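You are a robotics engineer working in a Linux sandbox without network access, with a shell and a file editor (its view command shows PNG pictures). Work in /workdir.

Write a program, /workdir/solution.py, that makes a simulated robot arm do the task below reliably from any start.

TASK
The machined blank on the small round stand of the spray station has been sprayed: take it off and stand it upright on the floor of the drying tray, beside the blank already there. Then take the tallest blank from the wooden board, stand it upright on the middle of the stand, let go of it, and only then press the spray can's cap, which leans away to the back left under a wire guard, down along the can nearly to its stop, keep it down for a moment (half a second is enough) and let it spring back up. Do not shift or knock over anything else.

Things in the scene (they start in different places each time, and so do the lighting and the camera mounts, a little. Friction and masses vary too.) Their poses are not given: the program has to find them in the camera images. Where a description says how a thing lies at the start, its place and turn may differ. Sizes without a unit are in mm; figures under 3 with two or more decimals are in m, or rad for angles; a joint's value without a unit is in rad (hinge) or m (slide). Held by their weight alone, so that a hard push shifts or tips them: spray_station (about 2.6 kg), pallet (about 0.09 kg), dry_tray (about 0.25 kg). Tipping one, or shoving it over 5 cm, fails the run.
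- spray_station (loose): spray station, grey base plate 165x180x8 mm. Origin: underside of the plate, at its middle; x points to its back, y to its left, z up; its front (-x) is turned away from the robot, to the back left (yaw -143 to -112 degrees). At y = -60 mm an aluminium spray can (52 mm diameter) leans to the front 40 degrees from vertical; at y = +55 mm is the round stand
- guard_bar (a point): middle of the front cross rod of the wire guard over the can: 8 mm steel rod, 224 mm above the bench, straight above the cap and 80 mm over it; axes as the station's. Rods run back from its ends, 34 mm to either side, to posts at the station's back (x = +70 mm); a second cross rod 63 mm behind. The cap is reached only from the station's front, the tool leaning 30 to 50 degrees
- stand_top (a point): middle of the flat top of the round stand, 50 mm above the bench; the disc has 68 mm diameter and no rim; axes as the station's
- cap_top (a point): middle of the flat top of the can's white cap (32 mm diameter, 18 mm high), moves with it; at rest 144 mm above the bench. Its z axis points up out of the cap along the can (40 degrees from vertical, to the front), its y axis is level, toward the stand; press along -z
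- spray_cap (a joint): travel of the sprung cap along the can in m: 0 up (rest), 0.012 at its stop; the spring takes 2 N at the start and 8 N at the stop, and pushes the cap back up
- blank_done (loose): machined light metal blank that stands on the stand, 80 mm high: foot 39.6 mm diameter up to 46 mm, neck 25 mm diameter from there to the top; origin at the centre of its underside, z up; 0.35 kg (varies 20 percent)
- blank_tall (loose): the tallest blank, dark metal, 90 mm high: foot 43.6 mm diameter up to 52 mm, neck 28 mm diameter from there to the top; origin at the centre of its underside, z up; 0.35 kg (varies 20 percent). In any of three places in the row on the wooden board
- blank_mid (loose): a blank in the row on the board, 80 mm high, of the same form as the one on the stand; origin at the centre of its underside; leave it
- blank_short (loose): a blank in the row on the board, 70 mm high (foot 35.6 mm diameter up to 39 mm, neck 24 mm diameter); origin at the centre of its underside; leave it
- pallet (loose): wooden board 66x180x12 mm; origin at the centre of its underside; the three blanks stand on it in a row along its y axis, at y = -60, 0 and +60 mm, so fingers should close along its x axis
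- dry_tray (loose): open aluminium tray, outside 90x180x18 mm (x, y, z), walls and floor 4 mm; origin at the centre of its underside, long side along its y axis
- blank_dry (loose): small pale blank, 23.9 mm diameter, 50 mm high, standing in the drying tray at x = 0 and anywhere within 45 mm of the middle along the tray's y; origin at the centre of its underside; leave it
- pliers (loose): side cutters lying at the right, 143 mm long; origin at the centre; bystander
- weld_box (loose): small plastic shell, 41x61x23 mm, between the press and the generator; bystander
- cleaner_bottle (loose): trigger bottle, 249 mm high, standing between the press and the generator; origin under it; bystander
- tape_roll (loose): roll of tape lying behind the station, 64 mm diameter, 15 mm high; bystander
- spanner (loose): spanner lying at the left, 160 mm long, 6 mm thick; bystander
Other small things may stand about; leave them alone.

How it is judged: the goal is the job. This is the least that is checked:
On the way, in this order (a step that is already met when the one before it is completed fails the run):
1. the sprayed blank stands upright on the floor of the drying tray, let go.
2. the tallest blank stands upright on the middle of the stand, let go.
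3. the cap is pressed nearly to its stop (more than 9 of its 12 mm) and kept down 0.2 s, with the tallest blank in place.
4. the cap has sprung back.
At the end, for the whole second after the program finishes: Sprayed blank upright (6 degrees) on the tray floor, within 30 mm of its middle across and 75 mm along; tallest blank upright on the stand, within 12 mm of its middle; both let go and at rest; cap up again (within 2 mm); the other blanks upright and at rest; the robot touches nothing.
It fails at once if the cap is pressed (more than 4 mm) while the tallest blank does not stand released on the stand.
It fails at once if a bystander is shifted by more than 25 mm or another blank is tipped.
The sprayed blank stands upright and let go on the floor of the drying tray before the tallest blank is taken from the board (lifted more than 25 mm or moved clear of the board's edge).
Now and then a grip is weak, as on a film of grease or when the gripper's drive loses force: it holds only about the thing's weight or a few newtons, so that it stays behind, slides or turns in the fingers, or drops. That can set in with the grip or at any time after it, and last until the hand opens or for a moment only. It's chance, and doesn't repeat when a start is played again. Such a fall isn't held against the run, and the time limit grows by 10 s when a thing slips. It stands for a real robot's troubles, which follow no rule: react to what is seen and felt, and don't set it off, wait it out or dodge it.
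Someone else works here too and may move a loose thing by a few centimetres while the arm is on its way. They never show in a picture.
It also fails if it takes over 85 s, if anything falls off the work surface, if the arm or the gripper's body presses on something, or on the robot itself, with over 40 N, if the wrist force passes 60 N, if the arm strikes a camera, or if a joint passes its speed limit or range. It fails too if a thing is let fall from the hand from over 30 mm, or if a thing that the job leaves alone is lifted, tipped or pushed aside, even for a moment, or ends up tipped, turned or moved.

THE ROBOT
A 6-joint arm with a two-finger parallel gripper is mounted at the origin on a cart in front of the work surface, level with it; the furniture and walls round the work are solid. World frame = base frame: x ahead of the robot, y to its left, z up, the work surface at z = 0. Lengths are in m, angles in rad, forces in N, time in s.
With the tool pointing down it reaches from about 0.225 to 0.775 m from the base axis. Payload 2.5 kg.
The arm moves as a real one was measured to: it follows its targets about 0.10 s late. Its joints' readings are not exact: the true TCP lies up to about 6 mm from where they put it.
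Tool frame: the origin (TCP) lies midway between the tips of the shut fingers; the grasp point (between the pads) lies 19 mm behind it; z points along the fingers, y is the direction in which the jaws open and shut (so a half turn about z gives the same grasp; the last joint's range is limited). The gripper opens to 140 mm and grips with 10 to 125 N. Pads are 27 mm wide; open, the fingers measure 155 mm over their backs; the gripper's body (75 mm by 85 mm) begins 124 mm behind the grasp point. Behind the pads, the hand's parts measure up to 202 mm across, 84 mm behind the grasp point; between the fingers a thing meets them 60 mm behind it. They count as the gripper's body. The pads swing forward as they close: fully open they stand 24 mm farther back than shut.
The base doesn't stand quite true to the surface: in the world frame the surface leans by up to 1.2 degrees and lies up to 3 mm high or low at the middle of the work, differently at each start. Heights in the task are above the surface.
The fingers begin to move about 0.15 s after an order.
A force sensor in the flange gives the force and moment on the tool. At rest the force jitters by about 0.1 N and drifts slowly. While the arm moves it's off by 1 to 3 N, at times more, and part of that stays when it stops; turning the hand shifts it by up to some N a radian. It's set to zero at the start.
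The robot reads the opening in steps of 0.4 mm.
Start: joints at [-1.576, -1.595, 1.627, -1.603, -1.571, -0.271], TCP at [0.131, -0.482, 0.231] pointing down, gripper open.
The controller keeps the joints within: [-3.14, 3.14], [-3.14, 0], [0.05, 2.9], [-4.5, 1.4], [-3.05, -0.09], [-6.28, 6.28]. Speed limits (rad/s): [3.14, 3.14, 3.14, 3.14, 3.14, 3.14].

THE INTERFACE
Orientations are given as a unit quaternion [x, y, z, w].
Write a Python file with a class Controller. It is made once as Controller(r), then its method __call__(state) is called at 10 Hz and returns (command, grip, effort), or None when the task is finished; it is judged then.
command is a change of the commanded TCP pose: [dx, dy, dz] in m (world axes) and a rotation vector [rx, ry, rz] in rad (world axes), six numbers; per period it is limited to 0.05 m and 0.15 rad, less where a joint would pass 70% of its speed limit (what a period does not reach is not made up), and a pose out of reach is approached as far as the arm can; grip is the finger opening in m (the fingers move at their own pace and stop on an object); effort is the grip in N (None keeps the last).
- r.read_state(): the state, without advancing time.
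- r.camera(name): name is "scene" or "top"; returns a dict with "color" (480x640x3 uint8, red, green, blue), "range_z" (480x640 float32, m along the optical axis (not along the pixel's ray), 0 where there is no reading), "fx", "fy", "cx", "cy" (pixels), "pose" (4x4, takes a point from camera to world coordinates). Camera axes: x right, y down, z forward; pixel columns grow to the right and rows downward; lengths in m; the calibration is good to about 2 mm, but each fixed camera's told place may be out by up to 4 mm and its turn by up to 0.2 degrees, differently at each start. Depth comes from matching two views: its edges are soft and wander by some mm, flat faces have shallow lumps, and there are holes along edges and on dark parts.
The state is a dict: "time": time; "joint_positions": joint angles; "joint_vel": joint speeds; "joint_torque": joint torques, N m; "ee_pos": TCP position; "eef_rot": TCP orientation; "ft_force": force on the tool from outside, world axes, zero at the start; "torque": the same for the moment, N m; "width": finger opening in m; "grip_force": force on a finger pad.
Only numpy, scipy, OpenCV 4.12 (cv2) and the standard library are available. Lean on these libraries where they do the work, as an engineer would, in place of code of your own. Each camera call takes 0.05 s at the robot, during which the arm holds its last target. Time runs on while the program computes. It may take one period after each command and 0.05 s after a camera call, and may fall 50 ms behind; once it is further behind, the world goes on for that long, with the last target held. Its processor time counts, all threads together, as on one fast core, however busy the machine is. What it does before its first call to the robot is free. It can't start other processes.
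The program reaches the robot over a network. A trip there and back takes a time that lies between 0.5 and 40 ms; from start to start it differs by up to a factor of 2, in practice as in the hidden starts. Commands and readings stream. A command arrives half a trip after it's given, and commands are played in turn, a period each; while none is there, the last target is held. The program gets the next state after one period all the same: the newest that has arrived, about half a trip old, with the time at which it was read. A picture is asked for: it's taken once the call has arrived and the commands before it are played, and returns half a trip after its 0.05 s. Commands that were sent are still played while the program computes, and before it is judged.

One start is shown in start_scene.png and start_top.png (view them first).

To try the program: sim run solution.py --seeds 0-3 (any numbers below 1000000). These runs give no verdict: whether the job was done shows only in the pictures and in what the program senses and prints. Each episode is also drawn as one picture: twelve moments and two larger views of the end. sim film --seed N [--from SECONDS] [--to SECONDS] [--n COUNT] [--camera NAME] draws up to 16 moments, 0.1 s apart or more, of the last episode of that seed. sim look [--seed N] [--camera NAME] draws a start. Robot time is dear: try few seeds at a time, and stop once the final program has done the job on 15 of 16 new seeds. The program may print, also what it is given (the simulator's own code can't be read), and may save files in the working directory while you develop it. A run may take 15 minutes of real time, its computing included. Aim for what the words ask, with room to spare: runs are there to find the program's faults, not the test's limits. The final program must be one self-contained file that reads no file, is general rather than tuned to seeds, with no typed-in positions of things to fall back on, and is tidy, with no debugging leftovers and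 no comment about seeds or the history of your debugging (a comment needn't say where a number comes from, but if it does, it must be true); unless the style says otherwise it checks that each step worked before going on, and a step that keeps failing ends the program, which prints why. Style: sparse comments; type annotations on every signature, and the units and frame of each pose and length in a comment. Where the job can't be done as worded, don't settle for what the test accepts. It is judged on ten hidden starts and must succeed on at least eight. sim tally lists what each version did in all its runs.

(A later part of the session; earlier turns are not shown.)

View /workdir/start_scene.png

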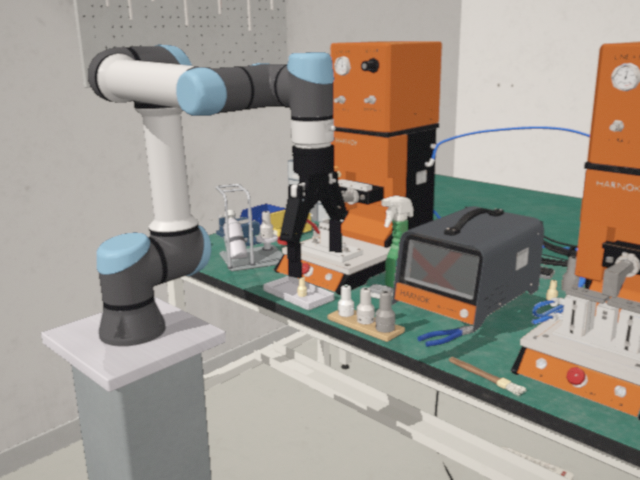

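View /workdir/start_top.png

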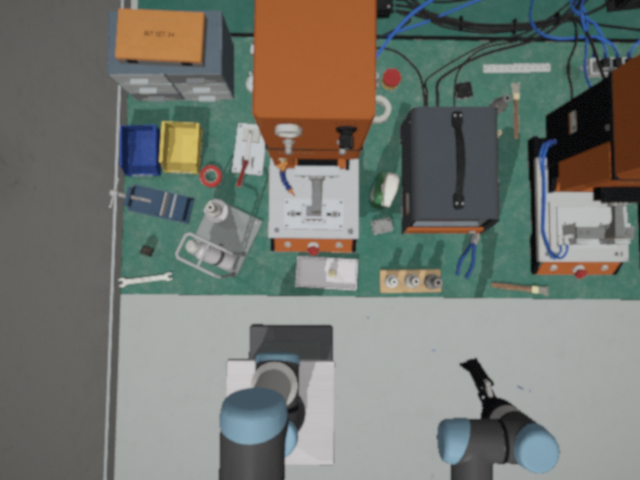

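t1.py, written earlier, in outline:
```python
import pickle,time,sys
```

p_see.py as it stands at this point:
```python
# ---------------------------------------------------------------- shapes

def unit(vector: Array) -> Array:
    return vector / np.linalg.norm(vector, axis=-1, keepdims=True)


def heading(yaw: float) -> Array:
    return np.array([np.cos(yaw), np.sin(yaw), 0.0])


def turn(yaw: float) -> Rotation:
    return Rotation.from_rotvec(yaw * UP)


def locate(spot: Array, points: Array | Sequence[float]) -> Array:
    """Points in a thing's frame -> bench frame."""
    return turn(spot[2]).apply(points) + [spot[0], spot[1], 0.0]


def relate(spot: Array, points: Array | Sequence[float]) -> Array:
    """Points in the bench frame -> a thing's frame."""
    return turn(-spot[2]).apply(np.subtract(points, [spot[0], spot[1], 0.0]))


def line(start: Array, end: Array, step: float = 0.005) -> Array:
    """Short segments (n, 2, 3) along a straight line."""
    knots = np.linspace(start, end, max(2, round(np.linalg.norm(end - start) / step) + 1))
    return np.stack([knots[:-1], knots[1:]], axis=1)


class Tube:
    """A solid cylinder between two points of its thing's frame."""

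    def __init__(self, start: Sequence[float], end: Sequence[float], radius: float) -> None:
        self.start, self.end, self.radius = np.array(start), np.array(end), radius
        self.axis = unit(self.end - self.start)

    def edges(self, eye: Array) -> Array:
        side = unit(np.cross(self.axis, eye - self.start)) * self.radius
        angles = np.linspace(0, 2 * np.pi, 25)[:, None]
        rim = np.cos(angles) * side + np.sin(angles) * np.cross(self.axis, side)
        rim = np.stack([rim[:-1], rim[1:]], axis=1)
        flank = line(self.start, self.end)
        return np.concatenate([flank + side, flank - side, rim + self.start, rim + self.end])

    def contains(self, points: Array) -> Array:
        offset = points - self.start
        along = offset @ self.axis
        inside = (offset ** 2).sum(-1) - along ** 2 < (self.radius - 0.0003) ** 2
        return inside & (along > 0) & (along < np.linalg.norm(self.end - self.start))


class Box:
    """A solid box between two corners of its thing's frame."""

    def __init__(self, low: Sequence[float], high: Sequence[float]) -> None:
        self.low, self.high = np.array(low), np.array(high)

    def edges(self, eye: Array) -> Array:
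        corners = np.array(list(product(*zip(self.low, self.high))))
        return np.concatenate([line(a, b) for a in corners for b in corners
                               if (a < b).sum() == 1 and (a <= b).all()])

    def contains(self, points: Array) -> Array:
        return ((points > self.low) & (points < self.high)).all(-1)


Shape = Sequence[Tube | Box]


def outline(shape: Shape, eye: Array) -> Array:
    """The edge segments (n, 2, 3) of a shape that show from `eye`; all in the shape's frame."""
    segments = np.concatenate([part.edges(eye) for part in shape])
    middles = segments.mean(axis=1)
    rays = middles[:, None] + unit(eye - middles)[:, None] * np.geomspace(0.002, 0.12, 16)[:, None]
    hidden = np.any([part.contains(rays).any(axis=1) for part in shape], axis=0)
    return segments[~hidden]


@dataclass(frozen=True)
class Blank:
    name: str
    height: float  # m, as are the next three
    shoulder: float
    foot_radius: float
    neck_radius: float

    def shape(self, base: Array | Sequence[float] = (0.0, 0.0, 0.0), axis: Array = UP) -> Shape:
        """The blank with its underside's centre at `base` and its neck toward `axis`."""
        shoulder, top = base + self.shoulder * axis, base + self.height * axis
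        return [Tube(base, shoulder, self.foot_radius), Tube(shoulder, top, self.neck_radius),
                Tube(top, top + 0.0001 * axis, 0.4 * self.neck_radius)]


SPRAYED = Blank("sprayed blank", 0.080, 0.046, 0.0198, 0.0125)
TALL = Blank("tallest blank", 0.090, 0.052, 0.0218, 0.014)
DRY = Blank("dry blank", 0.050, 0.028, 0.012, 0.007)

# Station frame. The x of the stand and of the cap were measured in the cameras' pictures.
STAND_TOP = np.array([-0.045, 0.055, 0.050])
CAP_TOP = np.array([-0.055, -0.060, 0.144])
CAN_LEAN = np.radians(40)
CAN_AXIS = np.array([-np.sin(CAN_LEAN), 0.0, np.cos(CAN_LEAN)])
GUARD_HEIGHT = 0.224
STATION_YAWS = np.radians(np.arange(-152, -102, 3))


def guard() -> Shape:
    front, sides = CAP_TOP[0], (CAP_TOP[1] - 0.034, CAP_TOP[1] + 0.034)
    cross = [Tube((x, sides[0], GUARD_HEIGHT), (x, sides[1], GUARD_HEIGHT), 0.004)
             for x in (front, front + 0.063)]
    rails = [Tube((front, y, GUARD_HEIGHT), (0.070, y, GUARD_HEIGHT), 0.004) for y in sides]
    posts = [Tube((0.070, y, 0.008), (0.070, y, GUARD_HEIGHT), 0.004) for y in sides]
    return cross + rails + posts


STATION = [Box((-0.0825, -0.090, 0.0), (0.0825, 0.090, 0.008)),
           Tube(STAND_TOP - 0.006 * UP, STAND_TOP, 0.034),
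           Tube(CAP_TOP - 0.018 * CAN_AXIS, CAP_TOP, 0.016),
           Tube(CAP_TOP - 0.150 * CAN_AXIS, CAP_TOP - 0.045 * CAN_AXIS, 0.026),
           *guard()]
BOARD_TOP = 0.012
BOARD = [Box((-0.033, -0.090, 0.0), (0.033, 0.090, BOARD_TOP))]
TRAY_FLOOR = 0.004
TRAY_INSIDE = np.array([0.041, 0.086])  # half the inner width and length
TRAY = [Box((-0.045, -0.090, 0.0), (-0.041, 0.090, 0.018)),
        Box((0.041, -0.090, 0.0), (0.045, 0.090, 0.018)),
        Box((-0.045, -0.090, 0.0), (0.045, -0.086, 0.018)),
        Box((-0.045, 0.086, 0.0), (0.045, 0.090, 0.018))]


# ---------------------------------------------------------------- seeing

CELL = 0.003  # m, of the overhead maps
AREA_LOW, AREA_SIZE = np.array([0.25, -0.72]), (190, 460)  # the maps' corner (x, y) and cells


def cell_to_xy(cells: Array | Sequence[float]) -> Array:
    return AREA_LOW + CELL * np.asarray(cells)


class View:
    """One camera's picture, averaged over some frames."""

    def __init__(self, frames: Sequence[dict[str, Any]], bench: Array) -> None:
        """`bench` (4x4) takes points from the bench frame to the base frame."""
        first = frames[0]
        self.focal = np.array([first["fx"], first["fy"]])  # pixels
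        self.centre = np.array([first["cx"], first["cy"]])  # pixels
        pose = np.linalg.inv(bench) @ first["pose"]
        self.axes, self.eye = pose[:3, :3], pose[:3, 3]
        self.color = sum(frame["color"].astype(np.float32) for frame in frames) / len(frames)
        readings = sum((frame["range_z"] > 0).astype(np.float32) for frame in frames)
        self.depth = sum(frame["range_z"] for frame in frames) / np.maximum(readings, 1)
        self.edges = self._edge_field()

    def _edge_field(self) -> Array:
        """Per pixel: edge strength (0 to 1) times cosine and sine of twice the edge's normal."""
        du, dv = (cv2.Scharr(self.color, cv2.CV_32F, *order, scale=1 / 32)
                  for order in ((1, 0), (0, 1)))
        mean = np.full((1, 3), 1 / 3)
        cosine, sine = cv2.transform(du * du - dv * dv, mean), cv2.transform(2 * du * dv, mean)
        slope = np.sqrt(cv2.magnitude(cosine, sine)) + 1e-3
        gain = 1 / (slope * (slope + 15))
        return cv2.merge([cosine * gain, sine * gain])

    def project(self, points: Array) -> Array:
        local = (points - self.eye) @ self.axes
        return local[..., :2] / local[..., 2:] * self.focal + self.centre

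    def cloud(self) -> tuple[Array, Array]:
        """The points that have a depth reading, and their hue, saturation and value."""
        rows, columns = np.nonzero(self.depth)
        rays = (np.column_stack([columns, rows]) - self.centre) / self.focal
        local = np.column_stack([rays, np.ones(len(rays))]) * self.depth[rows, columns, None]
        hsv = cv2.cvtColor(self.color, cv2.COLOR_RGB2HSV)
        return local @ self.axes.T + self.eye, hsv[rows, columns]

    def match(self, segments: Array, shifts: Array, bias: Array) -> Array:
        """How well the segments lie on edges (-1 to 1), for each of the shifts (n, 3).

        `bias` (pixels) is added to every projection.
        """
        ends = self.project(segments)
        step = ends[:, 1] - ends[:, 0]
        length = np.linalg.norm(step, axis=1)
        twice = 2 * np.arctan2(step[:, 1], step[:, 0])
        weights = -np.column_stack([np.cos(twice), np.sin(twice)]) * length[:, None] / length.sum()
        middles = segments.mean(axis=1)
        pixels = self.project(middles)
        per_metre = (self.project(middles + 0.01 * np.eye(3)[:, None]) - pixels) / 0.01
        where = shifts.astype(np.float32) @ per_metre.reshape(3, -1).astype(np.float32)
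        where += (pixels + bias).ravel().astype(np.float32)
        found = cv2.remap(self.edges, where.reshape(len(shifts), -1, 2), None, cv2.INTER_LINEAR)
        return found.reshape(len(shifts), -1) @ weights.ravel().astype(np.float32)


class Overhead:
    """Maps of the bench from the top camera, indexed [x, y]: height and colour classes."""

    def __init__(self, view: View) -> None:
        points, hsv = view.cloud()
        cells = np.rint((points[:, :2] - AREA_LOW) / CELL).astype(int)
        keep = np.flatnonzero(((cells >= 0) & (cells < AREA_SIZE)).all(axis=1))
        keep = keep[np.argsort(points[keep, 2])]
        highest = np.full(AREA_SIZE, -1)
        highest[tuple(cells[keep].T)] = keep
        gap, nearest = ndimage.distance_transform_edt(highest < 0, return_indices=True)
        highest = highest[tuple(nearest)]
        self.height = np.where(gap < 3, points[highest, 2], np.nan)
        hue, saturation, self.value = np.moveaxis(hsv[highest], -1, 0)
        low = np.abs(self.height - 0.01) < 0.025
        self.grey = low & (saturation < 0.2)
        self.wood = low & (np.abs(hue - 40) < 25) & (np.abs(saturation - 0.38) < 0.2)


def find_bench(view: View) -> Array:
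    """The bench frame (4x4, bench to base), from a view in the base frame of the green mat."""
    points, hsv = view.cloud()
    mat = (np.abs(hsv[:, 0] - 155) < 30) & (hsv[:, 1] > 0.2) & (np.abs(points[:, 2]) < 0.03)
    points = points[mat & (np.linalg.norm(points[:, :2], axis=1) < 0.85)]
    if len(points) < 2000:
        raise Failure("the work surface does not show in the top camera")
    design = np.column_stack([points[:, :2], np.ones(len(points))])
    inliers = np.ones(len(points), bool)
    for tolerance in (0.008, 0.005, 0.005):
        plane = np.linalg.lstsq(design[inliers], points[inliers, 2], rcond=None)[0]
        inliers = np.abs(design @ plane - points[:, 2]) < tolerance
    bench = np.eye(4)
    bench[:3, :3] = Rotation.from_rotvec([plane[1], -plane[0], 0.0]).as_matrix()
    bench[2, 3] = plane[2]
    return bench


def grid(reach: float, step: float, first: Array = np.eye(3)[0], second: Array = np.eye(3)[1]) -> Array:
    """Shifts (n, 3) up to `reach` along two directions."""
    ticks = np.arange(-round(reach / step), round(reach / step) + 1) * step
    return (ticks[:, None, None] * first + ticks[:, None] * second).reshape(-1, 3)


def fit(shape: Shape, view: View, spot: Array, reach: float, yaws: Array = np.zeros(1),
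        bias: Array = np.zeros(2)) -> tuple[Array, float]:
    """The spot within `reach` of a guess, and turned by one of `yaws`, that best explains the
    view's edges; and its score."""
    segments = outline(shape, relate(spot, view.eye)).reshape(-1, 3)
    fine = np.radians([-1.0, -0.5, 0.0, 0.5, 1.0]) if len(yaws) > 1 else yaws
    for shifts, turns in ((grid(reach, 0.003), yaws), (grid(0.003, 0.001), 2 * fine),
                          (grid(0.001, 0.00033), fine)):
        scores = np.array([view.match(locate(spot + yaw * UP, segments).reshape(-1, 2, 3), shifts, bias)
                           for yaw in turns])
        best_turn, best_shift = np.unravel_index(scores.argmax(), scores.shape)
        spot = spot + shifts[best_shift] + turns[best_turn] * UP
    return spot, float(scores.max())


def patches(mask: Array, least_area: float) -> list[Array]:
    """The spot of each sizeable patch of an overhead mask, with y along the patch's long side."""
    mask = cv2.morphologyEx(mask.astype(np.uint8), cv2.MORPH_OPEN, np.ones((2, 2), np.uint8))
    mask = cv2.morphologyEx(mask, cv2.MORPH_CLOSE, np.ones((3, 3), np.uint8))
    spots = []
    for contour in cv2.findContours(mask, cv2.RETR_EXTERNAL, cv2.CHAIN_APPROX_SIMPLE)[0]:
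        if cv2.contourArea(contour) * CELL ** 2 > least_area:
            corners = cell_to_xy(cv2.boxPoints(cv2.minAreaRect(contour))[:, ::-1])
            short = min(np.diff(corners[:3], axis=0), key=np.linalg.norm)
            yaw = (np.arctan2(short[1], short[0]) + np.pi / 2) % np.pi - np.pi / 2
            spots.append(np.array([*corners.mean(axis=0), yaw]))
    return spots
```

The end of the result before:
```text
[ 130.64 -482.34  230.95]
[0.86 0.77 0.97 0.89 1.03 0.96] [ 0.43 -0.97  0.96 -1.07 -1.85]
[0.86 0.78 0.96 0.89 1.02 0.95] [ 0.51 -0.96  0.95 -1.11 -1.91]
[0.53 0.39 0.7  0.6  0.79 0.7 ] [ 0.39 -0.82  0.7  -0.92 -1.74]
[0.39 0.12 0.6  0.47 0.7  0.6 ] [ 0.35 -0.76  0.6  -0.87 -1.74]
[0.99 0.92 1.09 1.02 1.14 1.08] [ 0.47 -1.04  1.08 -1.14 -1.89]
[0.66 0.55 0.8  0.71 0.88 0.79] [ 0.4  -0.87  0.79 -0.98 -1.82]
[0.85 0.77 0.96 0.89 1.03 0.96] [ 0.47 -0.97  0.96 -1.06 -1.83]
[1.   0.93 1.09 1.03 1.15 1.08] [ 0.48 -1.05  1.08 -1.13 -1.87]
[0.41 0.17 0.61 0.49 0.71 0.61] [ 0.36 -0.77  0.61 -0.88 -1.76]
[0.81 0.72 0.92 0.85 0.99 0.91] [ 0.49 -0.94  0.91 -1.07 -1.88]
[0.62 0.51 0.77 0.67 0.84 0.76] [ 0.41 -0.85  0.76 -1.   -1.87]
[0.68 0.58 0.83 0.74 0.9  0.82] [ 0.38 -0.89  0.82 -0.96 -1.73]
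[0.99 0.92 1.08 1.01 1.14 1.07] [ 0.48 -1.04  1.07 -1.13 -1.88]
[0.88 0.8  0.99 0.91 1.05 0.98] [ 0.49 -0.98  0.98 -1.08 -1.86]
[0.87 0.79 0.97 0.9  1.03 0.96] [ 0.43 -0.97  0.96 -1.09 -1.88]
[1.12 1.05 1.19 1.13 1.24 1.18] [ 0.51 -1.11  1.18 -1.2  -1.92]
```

```bash
cd /workdir; sed -i 's/STAND_TOP = np.array(\[-0.045,/STAND_TOP = np.array([-0.0475,/; s/CAP_TOP = np.array(\[-0.055,/CAP_TOP = np.array([-0.051,/' p_see.py
cat > exp1.py <<'E'
import pickle,os
PERIOD=.1
def hand(yaw,lean=0.):
    return turn(yaw)*Rotation.from_matrix([[0,1,0],[1,0,0],[0,0,-1]])
class Controller:
    def __init__(s,r):
        s.r=r;s.log=[];s.pics={};s.tag='';s.grip=.058;s.eff=40
        s.gen=s.job()
    def __call__(s,st):
        s.st=st;s.log.append((s.tag,st,getattr(s,'cp',None),s.grip))
        try: return next(s.gen)
        except StopIteration:
            pickle.dump((s.log,s.pics,s.B,s.info),open(f'data/e{s.info["id"]}.pkl','wb'));return None
    def snap(s,n): s.pics[n]=([s.r.camera('top')],[s.r.camera('scene')],s.st,s.cp.copy())
    def step(s,p,R):
        B=s.B[:3,:3];c=np.r_[B@(p-s.cp),B@(R*s.cR.inv()).as_rotvec()];s.cp,s.cR=p,R
        yield c,s.grip,s.eff
    def wait(s,n):
        for _ in range(n): yield from s.step(s.cp,s.cR)
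    def move(s,ws,v=.3):
        R0=s.cR;K=[np.r_[s.cp,0,0,0]]+[np.r_[p,(R*R0.inv()).as_rotvec()] for p,R in ws];out=[]
        for a,b in zip(K,K[1:]):
            n=int(np.ceil(max(np.linalg.norm((b-a)[:3])/v,np.linalg.norm((b-a)[3:])/1.0)/.1+1e-9));out+=list(np.linspace(a,b,n+1)[1:])
        out=np.array([K[0]]*2+out+[K[-1]]*2);out=(out[:-2]+out[1:-1]+out[2:])/3
        for o in out: yield from s.step(o[:3],Rotation.from_rotvec(o[3:])*R0)
    def pick(s,base,b,R,n):
        s.grip=.058;s.tag=n+'hover'
        yield from s.move([(base+UP*(b.height+.025),R)]);yield from s.wait(3);s.snap(n+'hover')
        s.tag=n+'down';yield from s.move([(base+UP*(b.shoulder+.008),R)],.1);yield from s.wait(4)
        s.tag=n+'close'
        for w in np.arange(.056,.018,-.002): s.grip=w;yield from s.wait(1)
        s.grip=0;yield from s.wait(4)
        s.tag=n+'lift';yield from s.move([(np.r_[s.cp[:2],.19],R)],.15);yield from s.wait(3);s.snap(n+'lift')
    def put(s,base,b,R,n):
        s.tag=n+'over';yield from s.move([(base+UP*(b.shoulder+.008+.03),R)],.15);yield from s.wait(3);s.snap(n+'over')
        s.tag=n+'lower';yield from s.move([(base+UP*(b.shoulder+.008+.009),R)],.1);yield from s.wait(3);f0=s.st['ft_force']
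        for i in range(25):
            yield from s.step(s.cp-.001*UP,R)
            if s.st['ft_force'][2]-f0[2]>2.5: break
        s.tag=n+'touch';yield from s.wait(5);s.grip=.058;s.tag=n+'open';yield from s.wait(6)
        yield from s.move([(base+UP*(b.height+.025),R)],.15);yield from s.wait(2);s.snap(n+'left')
        yield from s.move([(np.r_[s.cp[:2],.19],R)])
    def job(s):
        r=s.r;T=[r.camera('top') for _ in range(3)];S=[r.camera('scene')]
        s.B=B=find_bench(View(T,np.eye(4)));top=View(T,B);o=Overhead(top)
        G=patches(o.grey,.01);W=patches(o.wood,.003);y=np.radians([-4,-2,0,2,4]);best=lambda l:max(l,key=lambda x:x[1])[0]
        tr=best([fit(TRAY,top,g,.012,y) for g in G]);bo=best([fit(BOARD,top,g,.012,y) for g in W])
        st=best([fit(STATION,top,np.array([*g[:2],STATION_YAWS.mean()]),.06,STATION_YAWS-STATION_YAWS.mean()) for g in G if np.hypot(*(g-tr)[:2])>.05])
        def pk(p):
            i,j=np.rint((p[:2]-AREA_LOW)/CELL).astype(int);return np.nanmax(ndimage.uniform_filter(o.height[i-4:i+5,j-4:j+5],3))
        def ref(b,p): return np.r_[fit(b.shape([0,0,p[2]]),top,np.r_[p[:2],0],.008)[0][:2],p[2]]
        tall=ref(TALL,max((locate(bo,[0,y,.012]) for y in(-.06,0,.06)),key=pk));done=ref(SPRAYED,locate(st,STAND_TOP))
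        yd=max(np.arange(-.045,.046,.005),key=lambda y:pk(locate(tr,[0,y,0])));put=locate(tr,[0,-.05*np.sign(yd+1e-6),.004])
        s.info=dict(id=int(st[0]*1e4),st=st,tr=tr,bo=bo,tall=tall,done=done,put=put);print(s.info)
        s.pics['init']=(T,S,s.st,None)
        s.cp=B[:3,:3].T@(s.st['ee_pos']-B[:3,3]);s.cR=Rotation.from_matrix(B[:3,:3].T)*Rotation.from_quat(s.st['eef_rot'])
        Rs,Rt,Rb=hand(st[2]),hand(tr[2]+np.pi),hand(bo[2]+np.pi);via=np.array([.44,.02,.19])
        s.tag='go';yield from s.move([(via,Rs),(np.r_[done[:2],.19],Rs)])
        yield from s.pick(done,SPRAYED,Rs,'a');s.tag='carry'
        yield from s.move([(via,Rs),(np.r_[put[:2],.19],Rt)])
        yield from s.put(put,SPRAYED,Rt,'a');s.tag='go'
        yield from s.move([(np.r_[tall[:2],.19],Rb)])
        yield from s.pick(tall,TALL,Rb,'b');s.tag='carry';sp=locate(st,STAND_TOP)
        yield from s.move([(via,Rs),(np.r_[sp[:2],.19],Rs)])
        yield from s.put(sp,TALL,Rs,'b');s.tag='go'
        yield from s.move([(via,Rs),(np.array([.42,-.05,.19]),Rs)]);yield from s.wait(2);s.snap('vant');s.grip=0
        Rv=hand(st[2]+np.pi/2);Rp=Rotation.from_rotvec(-np.radians(35)*heading(st[2]+np.pi/2))*Rv
        hi=locate(st,[-.11,-.06,.27]);ax=turn(st[2]).apply(CAN_AXIS);cap=locate(st,CAP_TOP)
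        yield from s.move([(np.array([.42,-.02,.28]),Rs),(hi,Rv)]);yield from s.wait(2);s.snap('hi')
        s.tag='tilt';yield from s.move([(cap+.035*ax,Rp)],.15);yield from s.wait(3);s.snap('pre')
        yield from s.move([(cap+.014*ax,Rp)],.1);yield from s.wait(4);f0=s.st['ft_force'];s.tag='press'
        for i in range(40):
            yield from s.step(s.cp-.001*ax,Rp)
            if (s.st['ft_force']-f0)@ax>9:break
        s.tag='held';yield from s.wait(6);s.snap('held');s.tag='back'
        yield from s.move([(cap+.035*ax,Rp)],.05);yield from s.wait(3)
E
cat p_head.py p_see.py exp1.py > dev.py; sim run dev.py --seeds 0-1; ls data pics
```

```text
seed 0: ran (44.81 s, 0.21 s of it while the program computed)
  peaks (forces smoothed over 0.04 s; joint_speed as a share of its limit): {'wrist_N': 23.17, 'joint_speed': 0.26}
  printed:
    {'id': 5191, 'st': array([ 0.51917027,  0.18427225, -2.48709418]), 'tr': array([ 0.42199926, -0.37437815,  0.06241859]), 'bo': array([ 0.40268509, -0.13524439, -0.16594502]), 'tall': array([ 0.39310402, -0.19375015,  0.012     ]), 'done': array([0.58800644, 0.16588398, 0.05      ]), 'put': array([ 0.41888036, -0.32447552,  0.004     ])}
seed 1: ran (45.69 s, 0.2 s of it while the program computed)
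  peaks (forces smoothed over 0.04 s; joint_speed as a share of its limit): {'wrist_N': 27.42, 'joint_speed': 0.27}
  printed:
    {'id': 5269, 'st': array([ 0.52691954,  0.20590559, -1.97222205]), 'tr': array([ 0.40633, -0.12233,  0.     ]), 'bo': array([ 0.44332623, -0.39258327,  0.02599766]), 'tall': array([ 0.44132623, -0.38292327,  0.012     ]), 'done': array([0.59410703, 0.22613936, 0.05      ]), 'put': array([ 0.40633, -0.07233,  0.004  ])}
seed 0 drawn, picture: /workdir/pics/film_18_0.png
seed 1 drawn, picture: /workdir/pics/film_18_1.png
2 run
data:
e5191.pkl
e5269.pkl
s0.pkl
s1.pkl
s10.pkl
s11.pkl
s12.pkl
s13.pkl
s14.pkl
s15.pkl
s2.pkl
s3.pkl
s4.pkl
s5.pkl
s6.pkl
s7.pkl
s8.pkl
s9.pkl

pics:
film_18_0.png
film_18_1.png
h.png
mont0.png
mont1.png
o0.png
o11.png
scene0.png
scene1.png
scene2.png
scene3.png
top0.png
top1.png
top2.png
top3.png
z.png
```

View /workdir/pics/film_18_0.png

```bash
cd /workdir; cat > lg.py <<'E'
from t1 import *
np.set_printoptions(suppress=True,linewidth=200,precision=1,floatmode='fixed')
log,pics,B,info=pickle.load(open(sys.argv[1],'rb'))
for tag,st,cp,g in log:
    if cp is None or not any(tag.endswith(t) for t in sys.argv[2:]): continue
    p=B[:3,:3].T@(st['ee_pos']-B[:3,3])
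    print(f"{st['time']:.2f} {tag} z{p[2]*1e3:.1f} err",(p-cp)*1e3,'F',st['ft_force'],f"g{g*1e3:.0f} w{st['width']*1e3:.1f} gf{st['grip_force']:.1f}")
E
python3 lg.py data/e5191.pkl close lift lower touch open press held back
```

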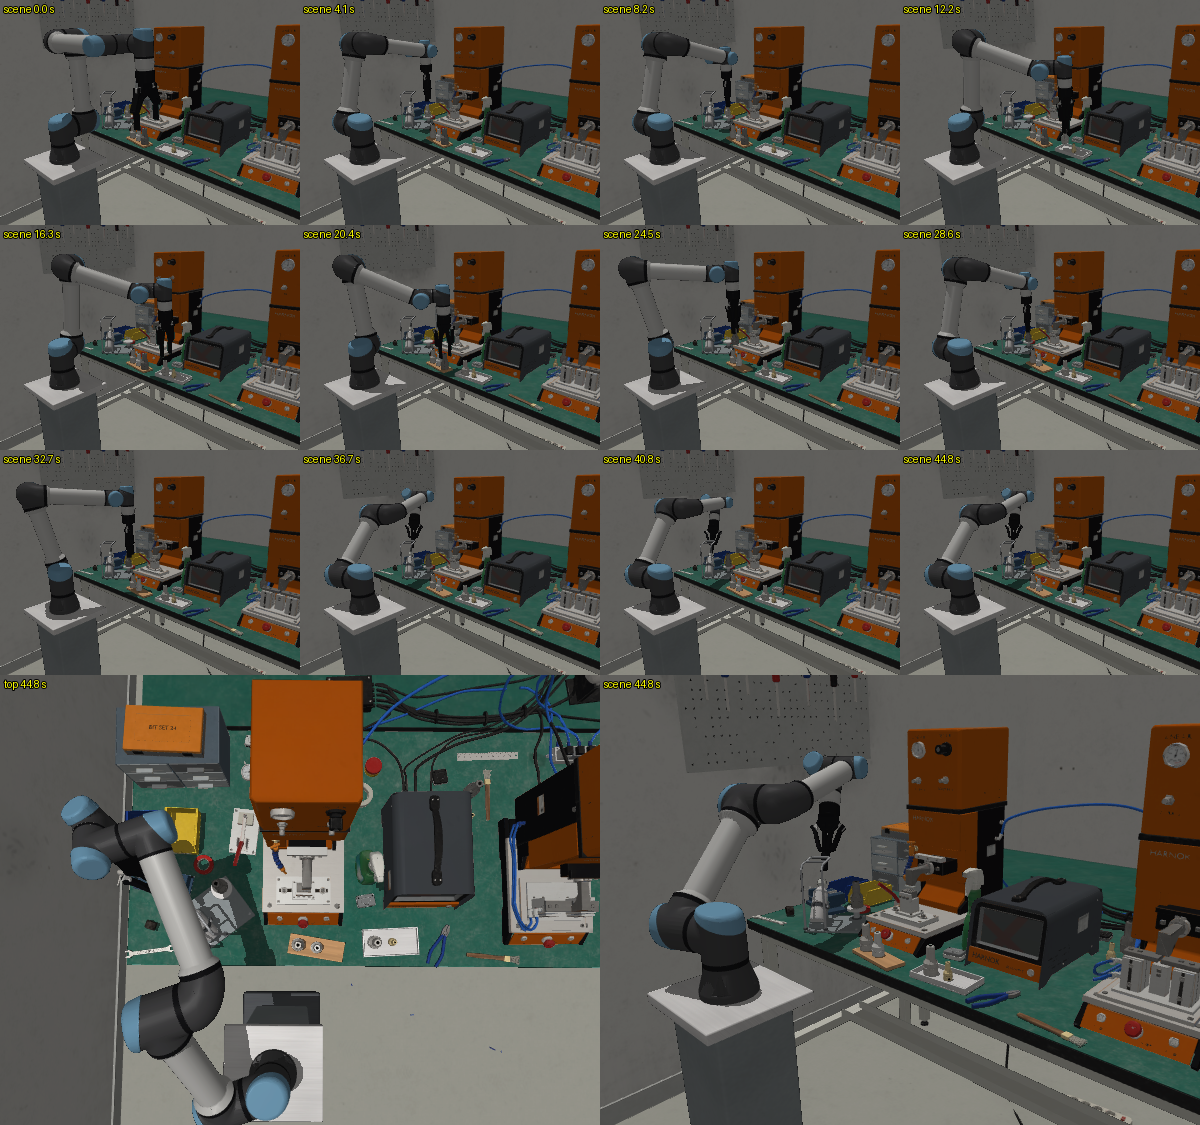

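```text
5.63 aclose z104.0 err [ 0.0 -0.0 -0.0] F [-3.4  0.1  0.5] g56 w57.8 gf0.0
5.73 aclose z104.0 err [ 0.0 -0.0  0.0] F [-3.3  0.1  0.7] g54 w57.1 gf0.0
5.83 aclose z104.0 err [ 0.0 -0.0 -0.0] F [-3.4  0.1  0.3] g52 w55.2 gf0.0
5.93 aclose z104.0 err [-0.0 -0.0  0.0] F [-3.3  0.4  0.2] g50 w53.3 gf0.0
6.03 aclose z104.0 err [ 0.0 -0.0  0.0] F [-3.3  0.1  0.4] g48 w51.0 gf0.0
6.13 aclose z104.0 err [ 0.0 -0.0 -0.0] F [-3.4  0.1  0.4] g46 w49.1 gf0.0
6.23 aclose z104.0 err [ 0.0 -0.0  0.0] F [-3.4  0.1  0.5] g44 w47.2 gf0.0
6.33 aclose z104.0 err [ 0.0 -0.0  0.0] F [-3.2  0.1  0.3] g42 w45.0 gf0.0
6.43 aclose z104.0 err [ 0.0 -0.0  0.0] F [-3.4  0.1  0.4] g40 w43.1 gf0.0
6.53 aclose z104.0 err [ 0.0 -0.0 -0.0] F [-3.3  0.1  0.5] g38 w41.2 gf0.0
6.63 aclose z104.0 err [ 0.0 -0.0  0.0] F [-3.4  0.3  0.4] g36 w39.3 gf0.0
6.73 aclose z104.0 err [-0.0  0.0 -0.0] F [-3.2  0.1  0.5] g34 w37.0 gf0.0
6.83 aclose z104.0 err [0.0 0.0 0.0] F [-3.6  0.3  0.4] g32 w35.2 gf0.0
6.93 aclose z104.0 err [0.0 0.0 0.0] F [-3.3  0.2  0.5] g30 w33.3 gf0.0
7.03 aclose z104.0 err [ 0.0 -0.0  0.0] F [-3.3 -0.1  0.4] g28 w31.0 gf0.0
7.13 aclose z104.0 err [ 0.0 -0.0  0.0] F [-3.6  0.2  0.6] g26 w29.1 gf0.4
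7.23 aclose z104.0 err [-0.0 -0.0  0.0] F [-4.9 -0.9  1.6] g24 w27.2 gf0.9
7.33 aclose z104.0 err [ 0.0 -0.0  0.0] F [-4.0 -0.2  0.8] g22 w25.3 gf0.6
7.43 aclose z104.0 err [-0.0 -0.0  0.0] F [-4.5 -0.8  1.2] g20 w23.1 gf0.8
7.53 aclose z104.1 err [ 0.0 -0.0  0.1] F [-3.9 -0.1  4.8] g18 w21.5 gf15.9
7.63 aclose z104.2 err [ 0.1 -0.0  0.2] F [-4.3 -0.2  7.2] g0 w20.0 gf34.1
7.73 aclose z104.3 err [ 0.1 -0.0  0.3] F [-3.7  0.0  3.3] g0 w20.0 gf38.9
7.83 aclose z104.2 err [ 0.1 -0.0  0.2] F [-3.8 -0.1  3.2] g0 w20.0 gf38.9
7.93 aclose z104.3 err [ 0.1 -0.0  0.3] F [-3.5 -0.0  3.0] g0 w20.0 gf38.9
8.03 alift z104.4 err [-0.0 -0.0 -4.4] F [-3.1 -0.0 -2.8] g0 w19.7 gf38.9
8.13 alift z107.3 err [ -0.4  -0.1 -11.0] F [-3.5 -0.1 -4.4] g0 w19.7 gf38.9
8.23 alift z115.3 err [ -0.3  -0.1 -17.3] F [-3.6  0.1 -3.8] g0 w19.7 gf38.9
8.33 alift z128.0 err [ -0.2  -0.0 -19.0] F [-3.2 -1.2 -3.0] g0 w19.7 gf38.9
8.43 alift z142.3 err [ -0.1  -0.0 -19.1] F [-4.0 -0.6 -3.3] g0 w19.7 gf38.9
8.53 alift z156.6 err [ -0.1   0.0 -19.1] F [-3.4  0.9 -3.9] g0 w19.7 gf38.9
8.63 alift z170.8 err [ -0.0   0.0 -14.5] F [-3.3 -0.9 -3.3] g0 w19.7 gf38.9
8.73 alift z181.7 err [ 0.0 -0.0 -8.3] F [-2.6  0.3 -2.0] g0 w19.7 gf38.9
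8.83 alift z188.0 err [ 0.0 -0.0 -2.0] F [-3.6  0.2 -2.7] g0 w19.7 gf38.9
8.93 alift z189.6 err [-0.1 -0.0 -0.4] F [-3.8  0.1 -3.3] g0 w19.7 gf38.9
9.03 alift z189.7 err [-0.1 -0.0 -0.3] F [-3.5 -0.1 -3.1] g0 w19.7 gf38.9
12.80 alower z87.7 err [-0.1  0.1  2.0] F [ 1.6 -0.1 -2.0] g0 w19.7 gf38.9
12.90 alower z86.0 err [-0.1  0.1  5.0] F [ 1.5 -0.3 -2.0] g0 w19.7 gf38.9
13.00 alower z82.0 err [-0.1  0.1  8.0] F [ 1.8 -0.6 -1.9] g0 w19.7 gf38.9
13.10 alower z75.9 err [-0.1  0.1  6.6] F [ 1.7  0.2 -3.3] g0 w19.7 gf38.9
13.20 alower z70.6 err [-0.2  0.2  3.6] F [ 1.5 -0.4 -2.6] g0 w19.7 gf38.9
13.30 alower z67.6 err [-0.2  0.2  0.6] F [ 1.7 -0.8 -3.5] g0 w19.7 gf38.9
13.40 alower z66.8 err [-0.2  0.2 -0.2] F [ 1.1 -0.4 -2.5] g0 w19.7 gf38.9
13.50 alower z66.7 err [-0.2  0.2 -0.3] F [ 1.2 -0.3 -2.4] g0 w19.7 gf38.9
13.60 alower z66.7 err [-0.1  0.2  0.7] F [ 1.0 -0.4 -2.2] g0 w19.7 gf38.9
13.70 alower z66.0 err [-0.1  0.1  1.0] F [ 1.4 -0.4 -2.5] g0 w19.7 gf38.9
13.80 alower z65.1 err [-0.1  0.2  1.1] F [ 1.4 -0.6 -2.3] g0 w19.7 gf38.9
13.90 alower z64.1 err [-0.1  0.2  1.1] F [ 1.2 -0.2 -2.2] g0 w19.7 gf38.9
14.00 alower z63.1 err [-0.1  0.2  1.1] F [ 1.4  0.1 -2.2] g0 w19.7 gf38.9
14.10 alower z62.1 err [-0.1  0.2  1.1] F [ 1.2 -0.0 -2.0] g0 w19.7 gf38.9
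14.20 alower z61.1 err [-0.1  0.2  1.1] F [ 1.5 -0.2 -2.5] g0 w19.7 gf38.9
14.30 alower z60.1 err [-0.1  0.2  1.1] F [ 1.5 -0.1 -2.4] g0 w19.7 gf38.9
14.40 alower z59.1 err [-0.1  0.2  1.1] F [ 1.8 -0.7 -2.6] g0 w19.7 gf38.9
14.50 alower z58.4 err [ 0.0 -0.1  1.4] F [0.7 1.0 8.6] g0 w19.7 gf40.1
14.60 atouch z58.3 err [ 0.4 -0.5  1.3] F [-0.6  2.0 18.1] g0 w19.7 gf41.2
14.70 atouch z58.3 err [ 0.5 -0.7  1.3] F [-0.5  1.8 18.3] g0 w19.7 gf41.2
14.80 atouch z58.3 err [ 0.5 -0.7  1.3] F [-0.7  1.8 18.0] g0 w19.7 gf41.2
14.90 atouch z58.3 err [ 0.5 -0.7  1.3] F [-0.8  1.8 18.1] g0 w19.7 gf41.2
15.00 atouch z58.3 err [ 0.5 -0.7  1.3] F [-0.7  1.9 18.0] g0 w19.7 gf41.2
15.10 aopen z58.3 err [ 0.5 -0.7  1.3] F [-0.5  2.1 18.1] g58 w19.7 gf41.2
15.20 aopen z58.3 err [ 0.5 -0.7  1.3] F [ 0.8 -0.1  8.2] g58 w20.8 gf26.8
15.30 aopen z57.2 err [ 0.0 -0.0  0.2] F [ 1.6 -0.5  0.0] g58 w44.2 gf0.0
15.40 aopen z57.0 err [ 0.0 -0.0  0.0] F [ 1.6 -0.5  0.2] g58 w57.8 gf0.0
15.50 aopen z57.0 err [ 0.0 -0.0  0.0] F [ 1.7 -0.7  0.1] g58 w57.8 gf0.0
15.60 aopen z57.0 err [ 0.0  0.0 -0.0] F [ 1.5 -0.9  0.4] g58 w57.8 gf0.0
15.70 aopen z57.2 err [-0.1  0.1 -4.2] F [ 1.6 -0.5 -0.3] g58 w57.8 gf0.0
15.80 aopen z60.3 err [-0.1  0.1 -9.7] F [ 1.6 -0.1 -1.1] g58 w57.8 gf0.0
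15.90 aopen z67.6 err [ -0.1   0.1 -15.4] F [ 1.9 -0.2 -1.5] g58 w57.8 gf0.0
16.00 aopen z79.1 err [ -0.0   0.0 -16.9] F [ 1.5 -0.4  0.1] g58 w57.8 gf0.0
16.10 aopen z91.8 err [  0.1  -0.1 -12.9] F [ 2.1 -0.5  0.3] g58 w57.8 gf0.0
16.20 aopen z101.7 err [ 0.1 -0.2 -7.3] F [ 1.5 -0.8 -0.1] g58 w57.8 gf0.0
16.30 aopen z107.4 err [ 0.1 -0.2 -1.6] F [ 1.7 -0.8  0.1] g58 w57.8 gf0.0
16.40 aopen z108.9 err [ 0.1 -0.1 -0.1] F [ 1.0 -0.6 -0.3] g58 w57.8 gf0.0
16.69 aopen z109.3 err [-0.1  0.1 -8.7] F [ 1.0 -0.1 -1.9] g58 w57.8 gf0.0
16.79 aopen z115.8 err [ -0.2   0.2 -20.2] F [ 1.6 -0.4 -2.5] g58 w57.8 gf0.0
16.89 aopen z131.0 err [ -0.1   0.1 -32.0] F [ 2.6 -0.7 -1.9] g58 w57.8 gf0.0
16.99 aopen z154.5 err [  0.1  -0.2 -26.5] F [ 1.9 -0.8  0.7] g58 w57.8 gf0.0
17.09 aopen z174.9 err [  0.3  -0.3 -15.1] F [ 1.9 -0.7  1.8] g58 w57.8 gf0.0
20.07 bclose z72.0 err [ 0.0 -0.0  0.0] F [ 3.3 -1.3  0.7] g56 w57.8 gf0.0
20.18 bclose z72.0 err [-0.0 -0.0 -0.0] F [ 3.6 -1.3  0.8] g54 w57.1 gf0.0
20.27 bclose z72.0 err [0.0 0.0 0.0] F [ 3.2 -1.5  0.6] g52 w55.2 gf0.0
20.38 bclose z72.0 err [ 0.0 -0.0  0.0] F [ 3.3 -1.4  0.6] g50 w53.3 gf0.0
20.48 bclose z72.0 err [ 0.0 -0.0  0.0] F [ 3.4 -1.3  0.7] g48 w51.0 gf0.0
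20.57 bclose z72.0 err [ 0.0 -0.0  0.0] F [ 3.5 -1.3  0.6] g46 w49.1 gf0.0
20.68 bclose z72.0 err [ 0.0 -0.0  0.0] F [ 3.3 -1.3  0.6] g44 w47.2 gf0.0
20.77 bclose z72.0 err [ 0.0 -0.0  0.0] F [ 3.2 -1.4  0.5] g42 w45.0 gf0.0
20.88 bclose z72.0 err [-0.0  0.0  0.0] F [ 3.4 -1.4  0.7] g40 w43.1 gf0.0
20.98 bclose z72.0 err [ 0.0 -0.0  0.0] F [ 3.3 -1.3  0.5] g38 w41.2 gf0.0
21.07 bclose z72.0 err [ 0.0 -0.0  0.0] F [ 3.4 -1.2  0.4] g36 w39.3 gf0.0
21.18 bclose z72.0 err [ 0.0 -0.0  0.0] F [ 3.1 -1.3  0.7] g34 w37.0 gf0.0
21.27 bclose z72.0 err [0.0 0.0 0.0] F [ 3.4 -1.1  0.7] g32 w35.2 gf0.0
21.38 bclose z72.0 err [-0.1 -0.0  0.0] F [-0.5 -0.6  3.2] g30 w33.3 gf1.3
21.48 bclose z72.0 err [-0.1  0.0 -0.0] F [ 0.5 -0.5  1.8] g28 w31.0 gf1.1
21.57 bclose z71.9 err [-0.1  0.0 -0.1] F [ 0.6 -0.3  1.4] g26 w29.1 gf1.1
21.68 bclose z72.0 err [-0.1  0.0 -0.0] F [ 0.5 -0.6  1.2] g24 w27.2 gf1.1
21.77 bclose z72.0 err [-0.1  0.1 -0.0] F [ 3.0 -0.4  2.5] g22 w25.3 gf8.1
21.88 bclose z72.0 err [0.0 0.0 0.0] F [1.3 0.7 7.4] g20 w23.8 gf27.1
21.98 bclose z72.1 err [ 0.0 -0.0  0.1] F [2.3 0.4 5.2] g18 w23.1 gf39.5
22.07 bclose z72.2 err [ 0.1 -0.0  0.2] F [ 2.5 -0.1  3.9] g0 w23.1 gf39.2
22.18 bclose z72.2 err [ 0.1 -0.0  0.2] F [ 2.4 -0.1  4.1] g0 w23.1 gf39.2
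22.27 bclose z72.2 err [ 0.1 -0.0  0.2] F [ 2.5 -0.2  3.9] g0 w23.1 gf39.2
22.38 bclose z72.2 err [ 0.1 -0.0  0.2] F [ 2.8 -0.1  3.9] g0 w23.1 gf39.2
22.48 blift z72.3 err [-0.0  0.1 -4.6] F [ 3.9 -1.5 -4.4] g0 w23.1 gf39.0
22.57 blift z75.5 err [ -0.3   0.3 -11.3] F [ 2.9 -1.0 -4.9] g0 w23.1 gf39.0
22.68 blift z83.7 err [ -0.3   0.3 -17.8] F [ 3.0 -1.7 -5.7] g0 w23.1 gf39.0
22.77 blift z96.8 err [ -0.2   0.2 -19.5] F [ 3.2 -1.7 -4.8] g0 w23.1 gf39.0
22.88 blift z111.4 err [ -0.1   0.1 -19.6] F [ 3.8 -0.2 -4.6] g0 w23.1 gf39.0
22.98 blift z126.2 err [ -0.1   0.1 -19.6] F [ 2.2 -1.1 -4.9] g0 w23.1 gf39.0
23.07 blift z140.9 err [ -0.1   0.1 -19.6] F [ 2.7 -1.7 -3.6] g0 w23.1 gf39.0
23.18 blift z155.7 err [ -0.1   0.1 -19.6] F [ 2.0 -0.7 -4.9] g0 w23.1 gf39.0
23.27 blift z170.2 err [ -0.0   0.0 -14.9] F [ 3.1 -1.2 -3.7] g0 w23.1 gf39.0
23.38 blift z181.4 err [-0.0  0.0 -8.6] F [ 3.3 -1.0 -3.2] g0 w23.1 gf39.0
23.48 blift z187.9 err [-0.0  0.0 -2.1] F [ 3.3 -1.4 -3.3] g0 w23.1 gf39.0
23.57 blift z189.6 err [-0.1  0.1 -0.4] F [ 3.5 -1.3 -4.2] g0 w23.1 gf39.0
23.68 blift z189.7 err [-0.1  0.1 -0.3] F [ 3.1 -1.7 -4.3] g0 w23.1 gf39.0
26.94 blower z139.5 err [-0.2 -0.0  1.8] F [-3.7  0.3 -3.1] g0 w23.1 gf39.0
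27.04 blower z137.8 err [-0.2 -0.0  4.8] F [-3.5 -0.0 -2.6] g0 w23.1 gf39.0
27.14 blower z133.9 err [-0.2 -0.0  7.9] F [-3.2 -0.1 -3.1] g0 w23.1 gf39.0
27.24 blower z127.8 err [-0.2 -0.0  6.5] F [-3.3  0.4 -3.9] g0 w23.1 gf39.0
27.34 blower z122.5 err [-0.3 -0.0  3.5] F [-3.3  0.7 -4.0] g0 w23.1 gf39.0
27.44 blower z119.4 err [-0.3 -0.0  0.4] F [-3.5  0.2 -3.7] g0 w23.1 gf39.0
27.54 blower z118.6 err [-0.3 -0.0 -0.4] F [-3.3  0.3 -3.4] g0 w23.1 gf39.0
27.64 blower z118.6 err [-0.3 -0.0 -0.4] F [-3.6  0.3 -3.4] g0 w23.1 gf39.0
27.74 blower z118.5 err [-0.3 -0.0  0.5] F [-3.6  0.2 -3.2] g0 w23.1 gf39.0
27.84 blower z117.9 err [-0.2 -0.0  0.9] F [-3.8  0.3 -3.2] g0 w23.1 gf39.0
27.94 blower z116.9 err [-0.3 -0.0  0.9] F [-3.8 -0.0 -3.4] g0 w23.1 gf39.0
28.04 blower z115.9 err [-0.3 -0.0  0.9] F [-3.4  0.1 -3.0] g0 w23.1 gf39.0
28.14 blower z114.9 err [-0.3 -0.0  0.9] F [-3.3  0.5 -3.6] g0 w23.1 gf39.0
28.24 blower z113.9 err [-0.3 -0.0  0.9] F [-3.7  0.1 -3.8] g0 w23.1 gf39.0
28.34 blower z112.9 err [-0.3 -0.0  0.9] F [-3.4  0.4 -3.3] g0 w23.1 gf39.0
28.44 blower z111.9 err [-0.3 -0.0  0.9] F [-3.5  0.1 -3.4] g0 w23.1 gf39.0
28.54 blower z110.9 err [-0.3 -0.0  0.9] F [-3.1 -0.1 -3.6] g0 w23.1 gf39.0
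28.64 blower z109.9 err [-0.3 -0.0  0.9] F [-3.3  0.2 -3.5] g0 w23.1 gf39.0
28.74 blower z109.6 err [0.1 0.0 1.6] F [-5.6  0.2  8.7] g0 w23.1 gf40.1
28.84 btouch z109.4 err [0.5 0.0 1.4] F [-6.9  0.2 15.8] g0 w23.1 gf40.9
28.94 btouch z109.4 err [0.6 0.1 1.4] F [-6.8  0.1 16.3] g0 w23.1 gf41.0
29.04 btouch z109.4 err [0.6 0.1 1.4] F [-7.0  0.1 16.1] g0 w23.1 gf41.0
29.14 btouch z109.4 err [0.6 0.1 1.4] F [-6.9 -0.1 16.1] g0 w23.1 gf40.9
29.24 btouch z109.4 err [0.6 0.1 1.4] F [-7.0  0.0 16.1] g0 w23.1 gf40.9
29.34 bopen z109.4 err [0.6 0.1 1.4] F [-7.0  0.1 16.2] g58 w23.1 gf40.9
29.44 bopen z109.4 err [0.6 0.1 1.4] F [-4.4 -0.0  5.4] g58 w24.2 gf25.4
29.54 bopen z108.2 err [ 0.0 -0.0  0.2] F [-3.8  0.5  0.3] g58 w47.6 gf0.0
29.64 bopen z108.0 err [ 0.0 -0.0  0.0] F [-3.5  0.3  0.3] g58 w57.8 gf0.0
29.74 bopen z108.0 err [ 0.0 -0.0  0.0] F [-3.4  0.4  0.4] g58 w57.8 gf0.0
29.84 bopen z108.0 err [-0.0 -0.0 -0.0] F [-3.6  0.0  0.4] g58 w57.8 gf0.0
29.94 bopen z108.2 err [-0.1 -0.0 -4.6] F [-3.4  0.4 -0.5] g58 w57.8 gf0.0
30.04 bopen z111.6 err [ -0.1  -0.0 -10.7] F [-3.4 -0.4 -1.0] g58 w57.8 gf0.0
30.14 bopen z119.6 err [ -0.1  -0.0 -16.9] F [-3.6  0.1 -0.3] g58 w57.8 gf0.0
30.24 bopen z132.2 err [ -0.0  -0.0 -18.6] F [-3.1 -0.1 -1.3] g58 w57.8 gf0.0
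30.34 bopen z146.2 err [  0.1  -0.0 -14.1] F [-3.1  0.3 -0.3] g58 w57.8 gf0.0
30.44 bopen z157.1 err [ 0.2  0.0 -7.9] F [-3.0 -0.4  0.3] g58 w57.8 gf0.0
30.54 bopen z163.3 err [ 0.2  0.0 -1.7] F [-3.5 -0.0  0.7] g58 w57.8 gf0.0
30.64 bopen z165.0 err [ 0.1  0.0 -0.0] F [-3.4  0.2 -0.2] g58 w57.8 gf0.0
30.93 bopen z165.3 err [-0.1 -0.0 -8.0] F [-3.4  0.1 -1.3] g58 w57.8 gf0.0
31.02 bopen z170.9 err [ -0.1  -0.0 -10.7] F [-3.2  0.1 -1.1] g58 w57.8 gf0.0
31.12 bopen z179.1 err [  0.0   0.0 -10.9] F [-3.4 -0.0 -0.3] g58 w57.8 gf0.0
37.88 press z154.7 err [0.5 0.4 0.7] F [-9.4 -9.5  5.1] g0 w0.0 gf0.0
37.98 press z154.2 err [0.7 0.5 1.0] F [-8.9 -9.5  4.8] g0 w0.0 gf0.0
38.08 press z153.4 err [0.7 0.5 1.0] F [-9.3 -9.3  5.0] g0 w0.0 gf0.0
38.18 press z152.7 err [0.7 0.5 1.0] F [-9.1 -9.6  5.0] g0 w0.0 gf0.0
38.28 press z151.9 err [0.7 0.5 1.0] F [-8.8 -9.3  4.5] g0 w0.0 gf0.0
38.38 press z151.1 err [0.7 0.5 1.0] F [-8.8 -9.6  5.2] g0 w0.0 gf0.0
38.48 press z150.4 err [0.7 0.5 1.0] F [-8.9 -9.1  4.8] g0 w0.0 gf0.0
38.58 press z149.6 err [0.7 0.5 1.0] F [-9.1 -9.2  4.9] g0 w0.0 gf0.0
38.68 press z148.8 err [0.7 0.5 1.0] F [-8.8 -9.1  4.8] g0 w0.0 gf0.0
38.78 press z148.1 err [0.7 0.5 1.0] F [-8.7 -9.4  4.8] g0 w0.0 gf0.0
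38.88 press z147.3 err [0.7 0.5 1.0] F [-9.2 -9.6  4.8] g0 w0.0 gf0.0
38.98 press z146.5 err [0.7 0.5 1.0] F [-8.7 -8.7  4.9] g0 w0.0 gf0.0
39.08 press z145.8 err [0.7 0.5 1.0] F [-9.1 -8.8  5.0] g0 w0.0 gf0.0
39.18 press z145.0 err [0.7 0.5 1.0] F [-9.5 -8.9  5.0] g0 w0.0 gf0.0
39.28 press z144.2 err [0.7 0.5 1.0] F [-9.3 -9.3  5.0] g0 w0.0 gf0.0
39.38 press z143.5 err [0.7 0.5 1.0] F [-9.0 -9.0  4.9] g0 w0.0 gf0.0
39.48 press z142.7 err [0.7 0.5 1.0] F [-9.3 -9.2  5.0] g0 w0.0 gf0.0
39.58 press z142.0 err [0.7 0.5 1.0] F [-9.2 -9.1  5.0] g0 w0.0 gf0.0
39.68 press z141.2 err [0.7 0.5 1.0] F [-9.1 -8.9  5.4] g0 w0.0 gf0.0
39.78 press z140.5 err [0.7 0.5 1.1] F [-8.5 -8.7  6.7] g0 w0.0 gf1.0
39.88 press z139.8 err [0.8 0.6 1.1] F [-8.1 -8.3  7.1] g0 w0.0 gf1.2
39.98 press z139.0 err [0.8 0.6 1.2] F [-7.9 -7.9  7.2] g0 w0.0 gf1.5
40.08 press z138.3 err [0.8 0.6 1.2] F [-8.1 -8.1  7.4] g0 w0.0 gf1.7
40.18 press z137.6 err [0.8 0.6 1.2] F [-7.4 -7.6  8.0] g0 w0.0 gf1.9
40.28 press z136.8 err [0.8 0.6 1.3] F [-7.5 -7.3  8.9] g0 w0.0 gf2.2
40.38 press z136.1 err [0.8 0.6 1.3] F [-7.3 -7.3  9.1] g0 w0.0 gf2.4
40.48 press z135.3 err [0.8 0.7 1.3] F [-7.2 -7.3  9.8] g0 w0.0 gf2.7
40.58 press z134.6 err [0.9 0.7 1.3] F [-6.9 -6.8  9.8] g0 w0.0 gf2.9
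40.68 press z133.9 err [0.8 0.7 1.4] F [-6.7 -7.2 10.7] g0 w0.0 gf3.1
40.78 press z133.1 err [0.9 0.7 1.4] F [-6.9 -6.7 10.7] g0 w0.0 gf3.4
40.88 press z132.4 err [0.9 0.7 1.4] F [-7.1 -6.2 11.5] g0 w0.0 gf3.6
40.98 press z131.7 err [0.9 0.7 1.5] F [-6.8 -6.5 11.5] g0 w0.0 gf3.8
41.08 press z131.1 err [1.1 0.8 1.7] F [-3.6 -3.2 19.5] g0 w0.0 gf8.1
41.18 held z130.9 err [0.8 0.6 1.5] F [-2.6 -2.2 24.7] g0 w0.0 gf10.7
41.28 held z130.9 err [0.6 0.5 1.5] F [-2.0 -1.8 25.3] g0 w0.0 gf11.2
41.38 held z130.9 err [0.6 0.5 1.5] F [-2.1 -1.8 25.4] g0 w0.0 gf11.2
41.48 held z130.9 err [0.6 0.5 1.5] F [-2.0 -1.4 25.5] g0 w0.0 gf11.2
41.58 held z130.9 err [0.6 0.5 1.5] F [-1.9 -1.7 25.5] g0 w0.0 gf11.2
41.68 held z130.9 err [0.6 0.5 1.5] F [-2.3 -1.5 25.6] g0 w0.0 gf11.2
41.97 back z131.0 err [-0.2 -0.1  0.3] F [-2.9 -2.6 23.6] g0 w0.0 gf10.1
42.07 back z131.4 err [-1.7 -1.1 -1.8] F [-7.4 -6.3 12.0] g0 w0.0 gf3.9
42.17 back z133.2 err [-3.0 -2.1 -3.8] F [-8.6 -7.7 11.1] g0 w0.0 gf3.3
42.27 back z136.4 err [-3.3 -2.3 -4.4] F [-9.4 -8.3  9.8] g0 w0.0 gf2.3
42.37 back z139.9 err [-3.3 -2.4 -4.6] F [-10.0  -9.0   7.1] g0 w0.0 gf1.1
42.47 back z143.4 err [-3.2 -2.5 -4.8] F [ -9.7 -10.1   3.8] g0 w0.0 gf0.0
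42.57 back z147.1 err [-3.2 -2.5 -4.9] F [-10.2 -10.1   4.1] g0 w0.0 gf0.0
42.67 back z150.9 err [-3.2 -2.5 -4.9] F [-9.1 -9.9  4.1] g0 w0.0 gf0.0
42.77 back z154.6 err [-3.2 -2.5 -4.9] F [-9.2 -9.6  4.1] g0 w0.0 gf0.0
42.87 back z158.4 err [-3.2 -2.5 -4.9] F [-9.2 -9.4  3.8] g0 w0.0 gf0.0
42.97 back z162.2 err [-3.2 -2.5 -4.9] F [-9.6 -9.1  4.1] g0 w0.0 gf0.0
43.07 back z165.9 err [-2.4 -1.9 -3.7] F [-9.4 -9.4  4.7] g0 w0.0 gf0.0
43.17 back z168.7 err [-1.3 -1.1 -2.1] F [-9.0 -9.2  4.3] g0 w0.0 gf0.0
43.27 back z170.3 err [-0.3 -0.2 -0.5] F [-9.4 -9.4  4.4] g0 w0.0 gf0.0
43.37 back z170.7 err [ 0.0 -0.0 -0.1] F [-9.5 -9.3  4.1] g0 w0.0 gf0.0
43.47 back z170.8 err [ 0.0 -0.0 -0.0] F [-9.4 -9.3  3.9] g0 w0.0 gf0.0
```

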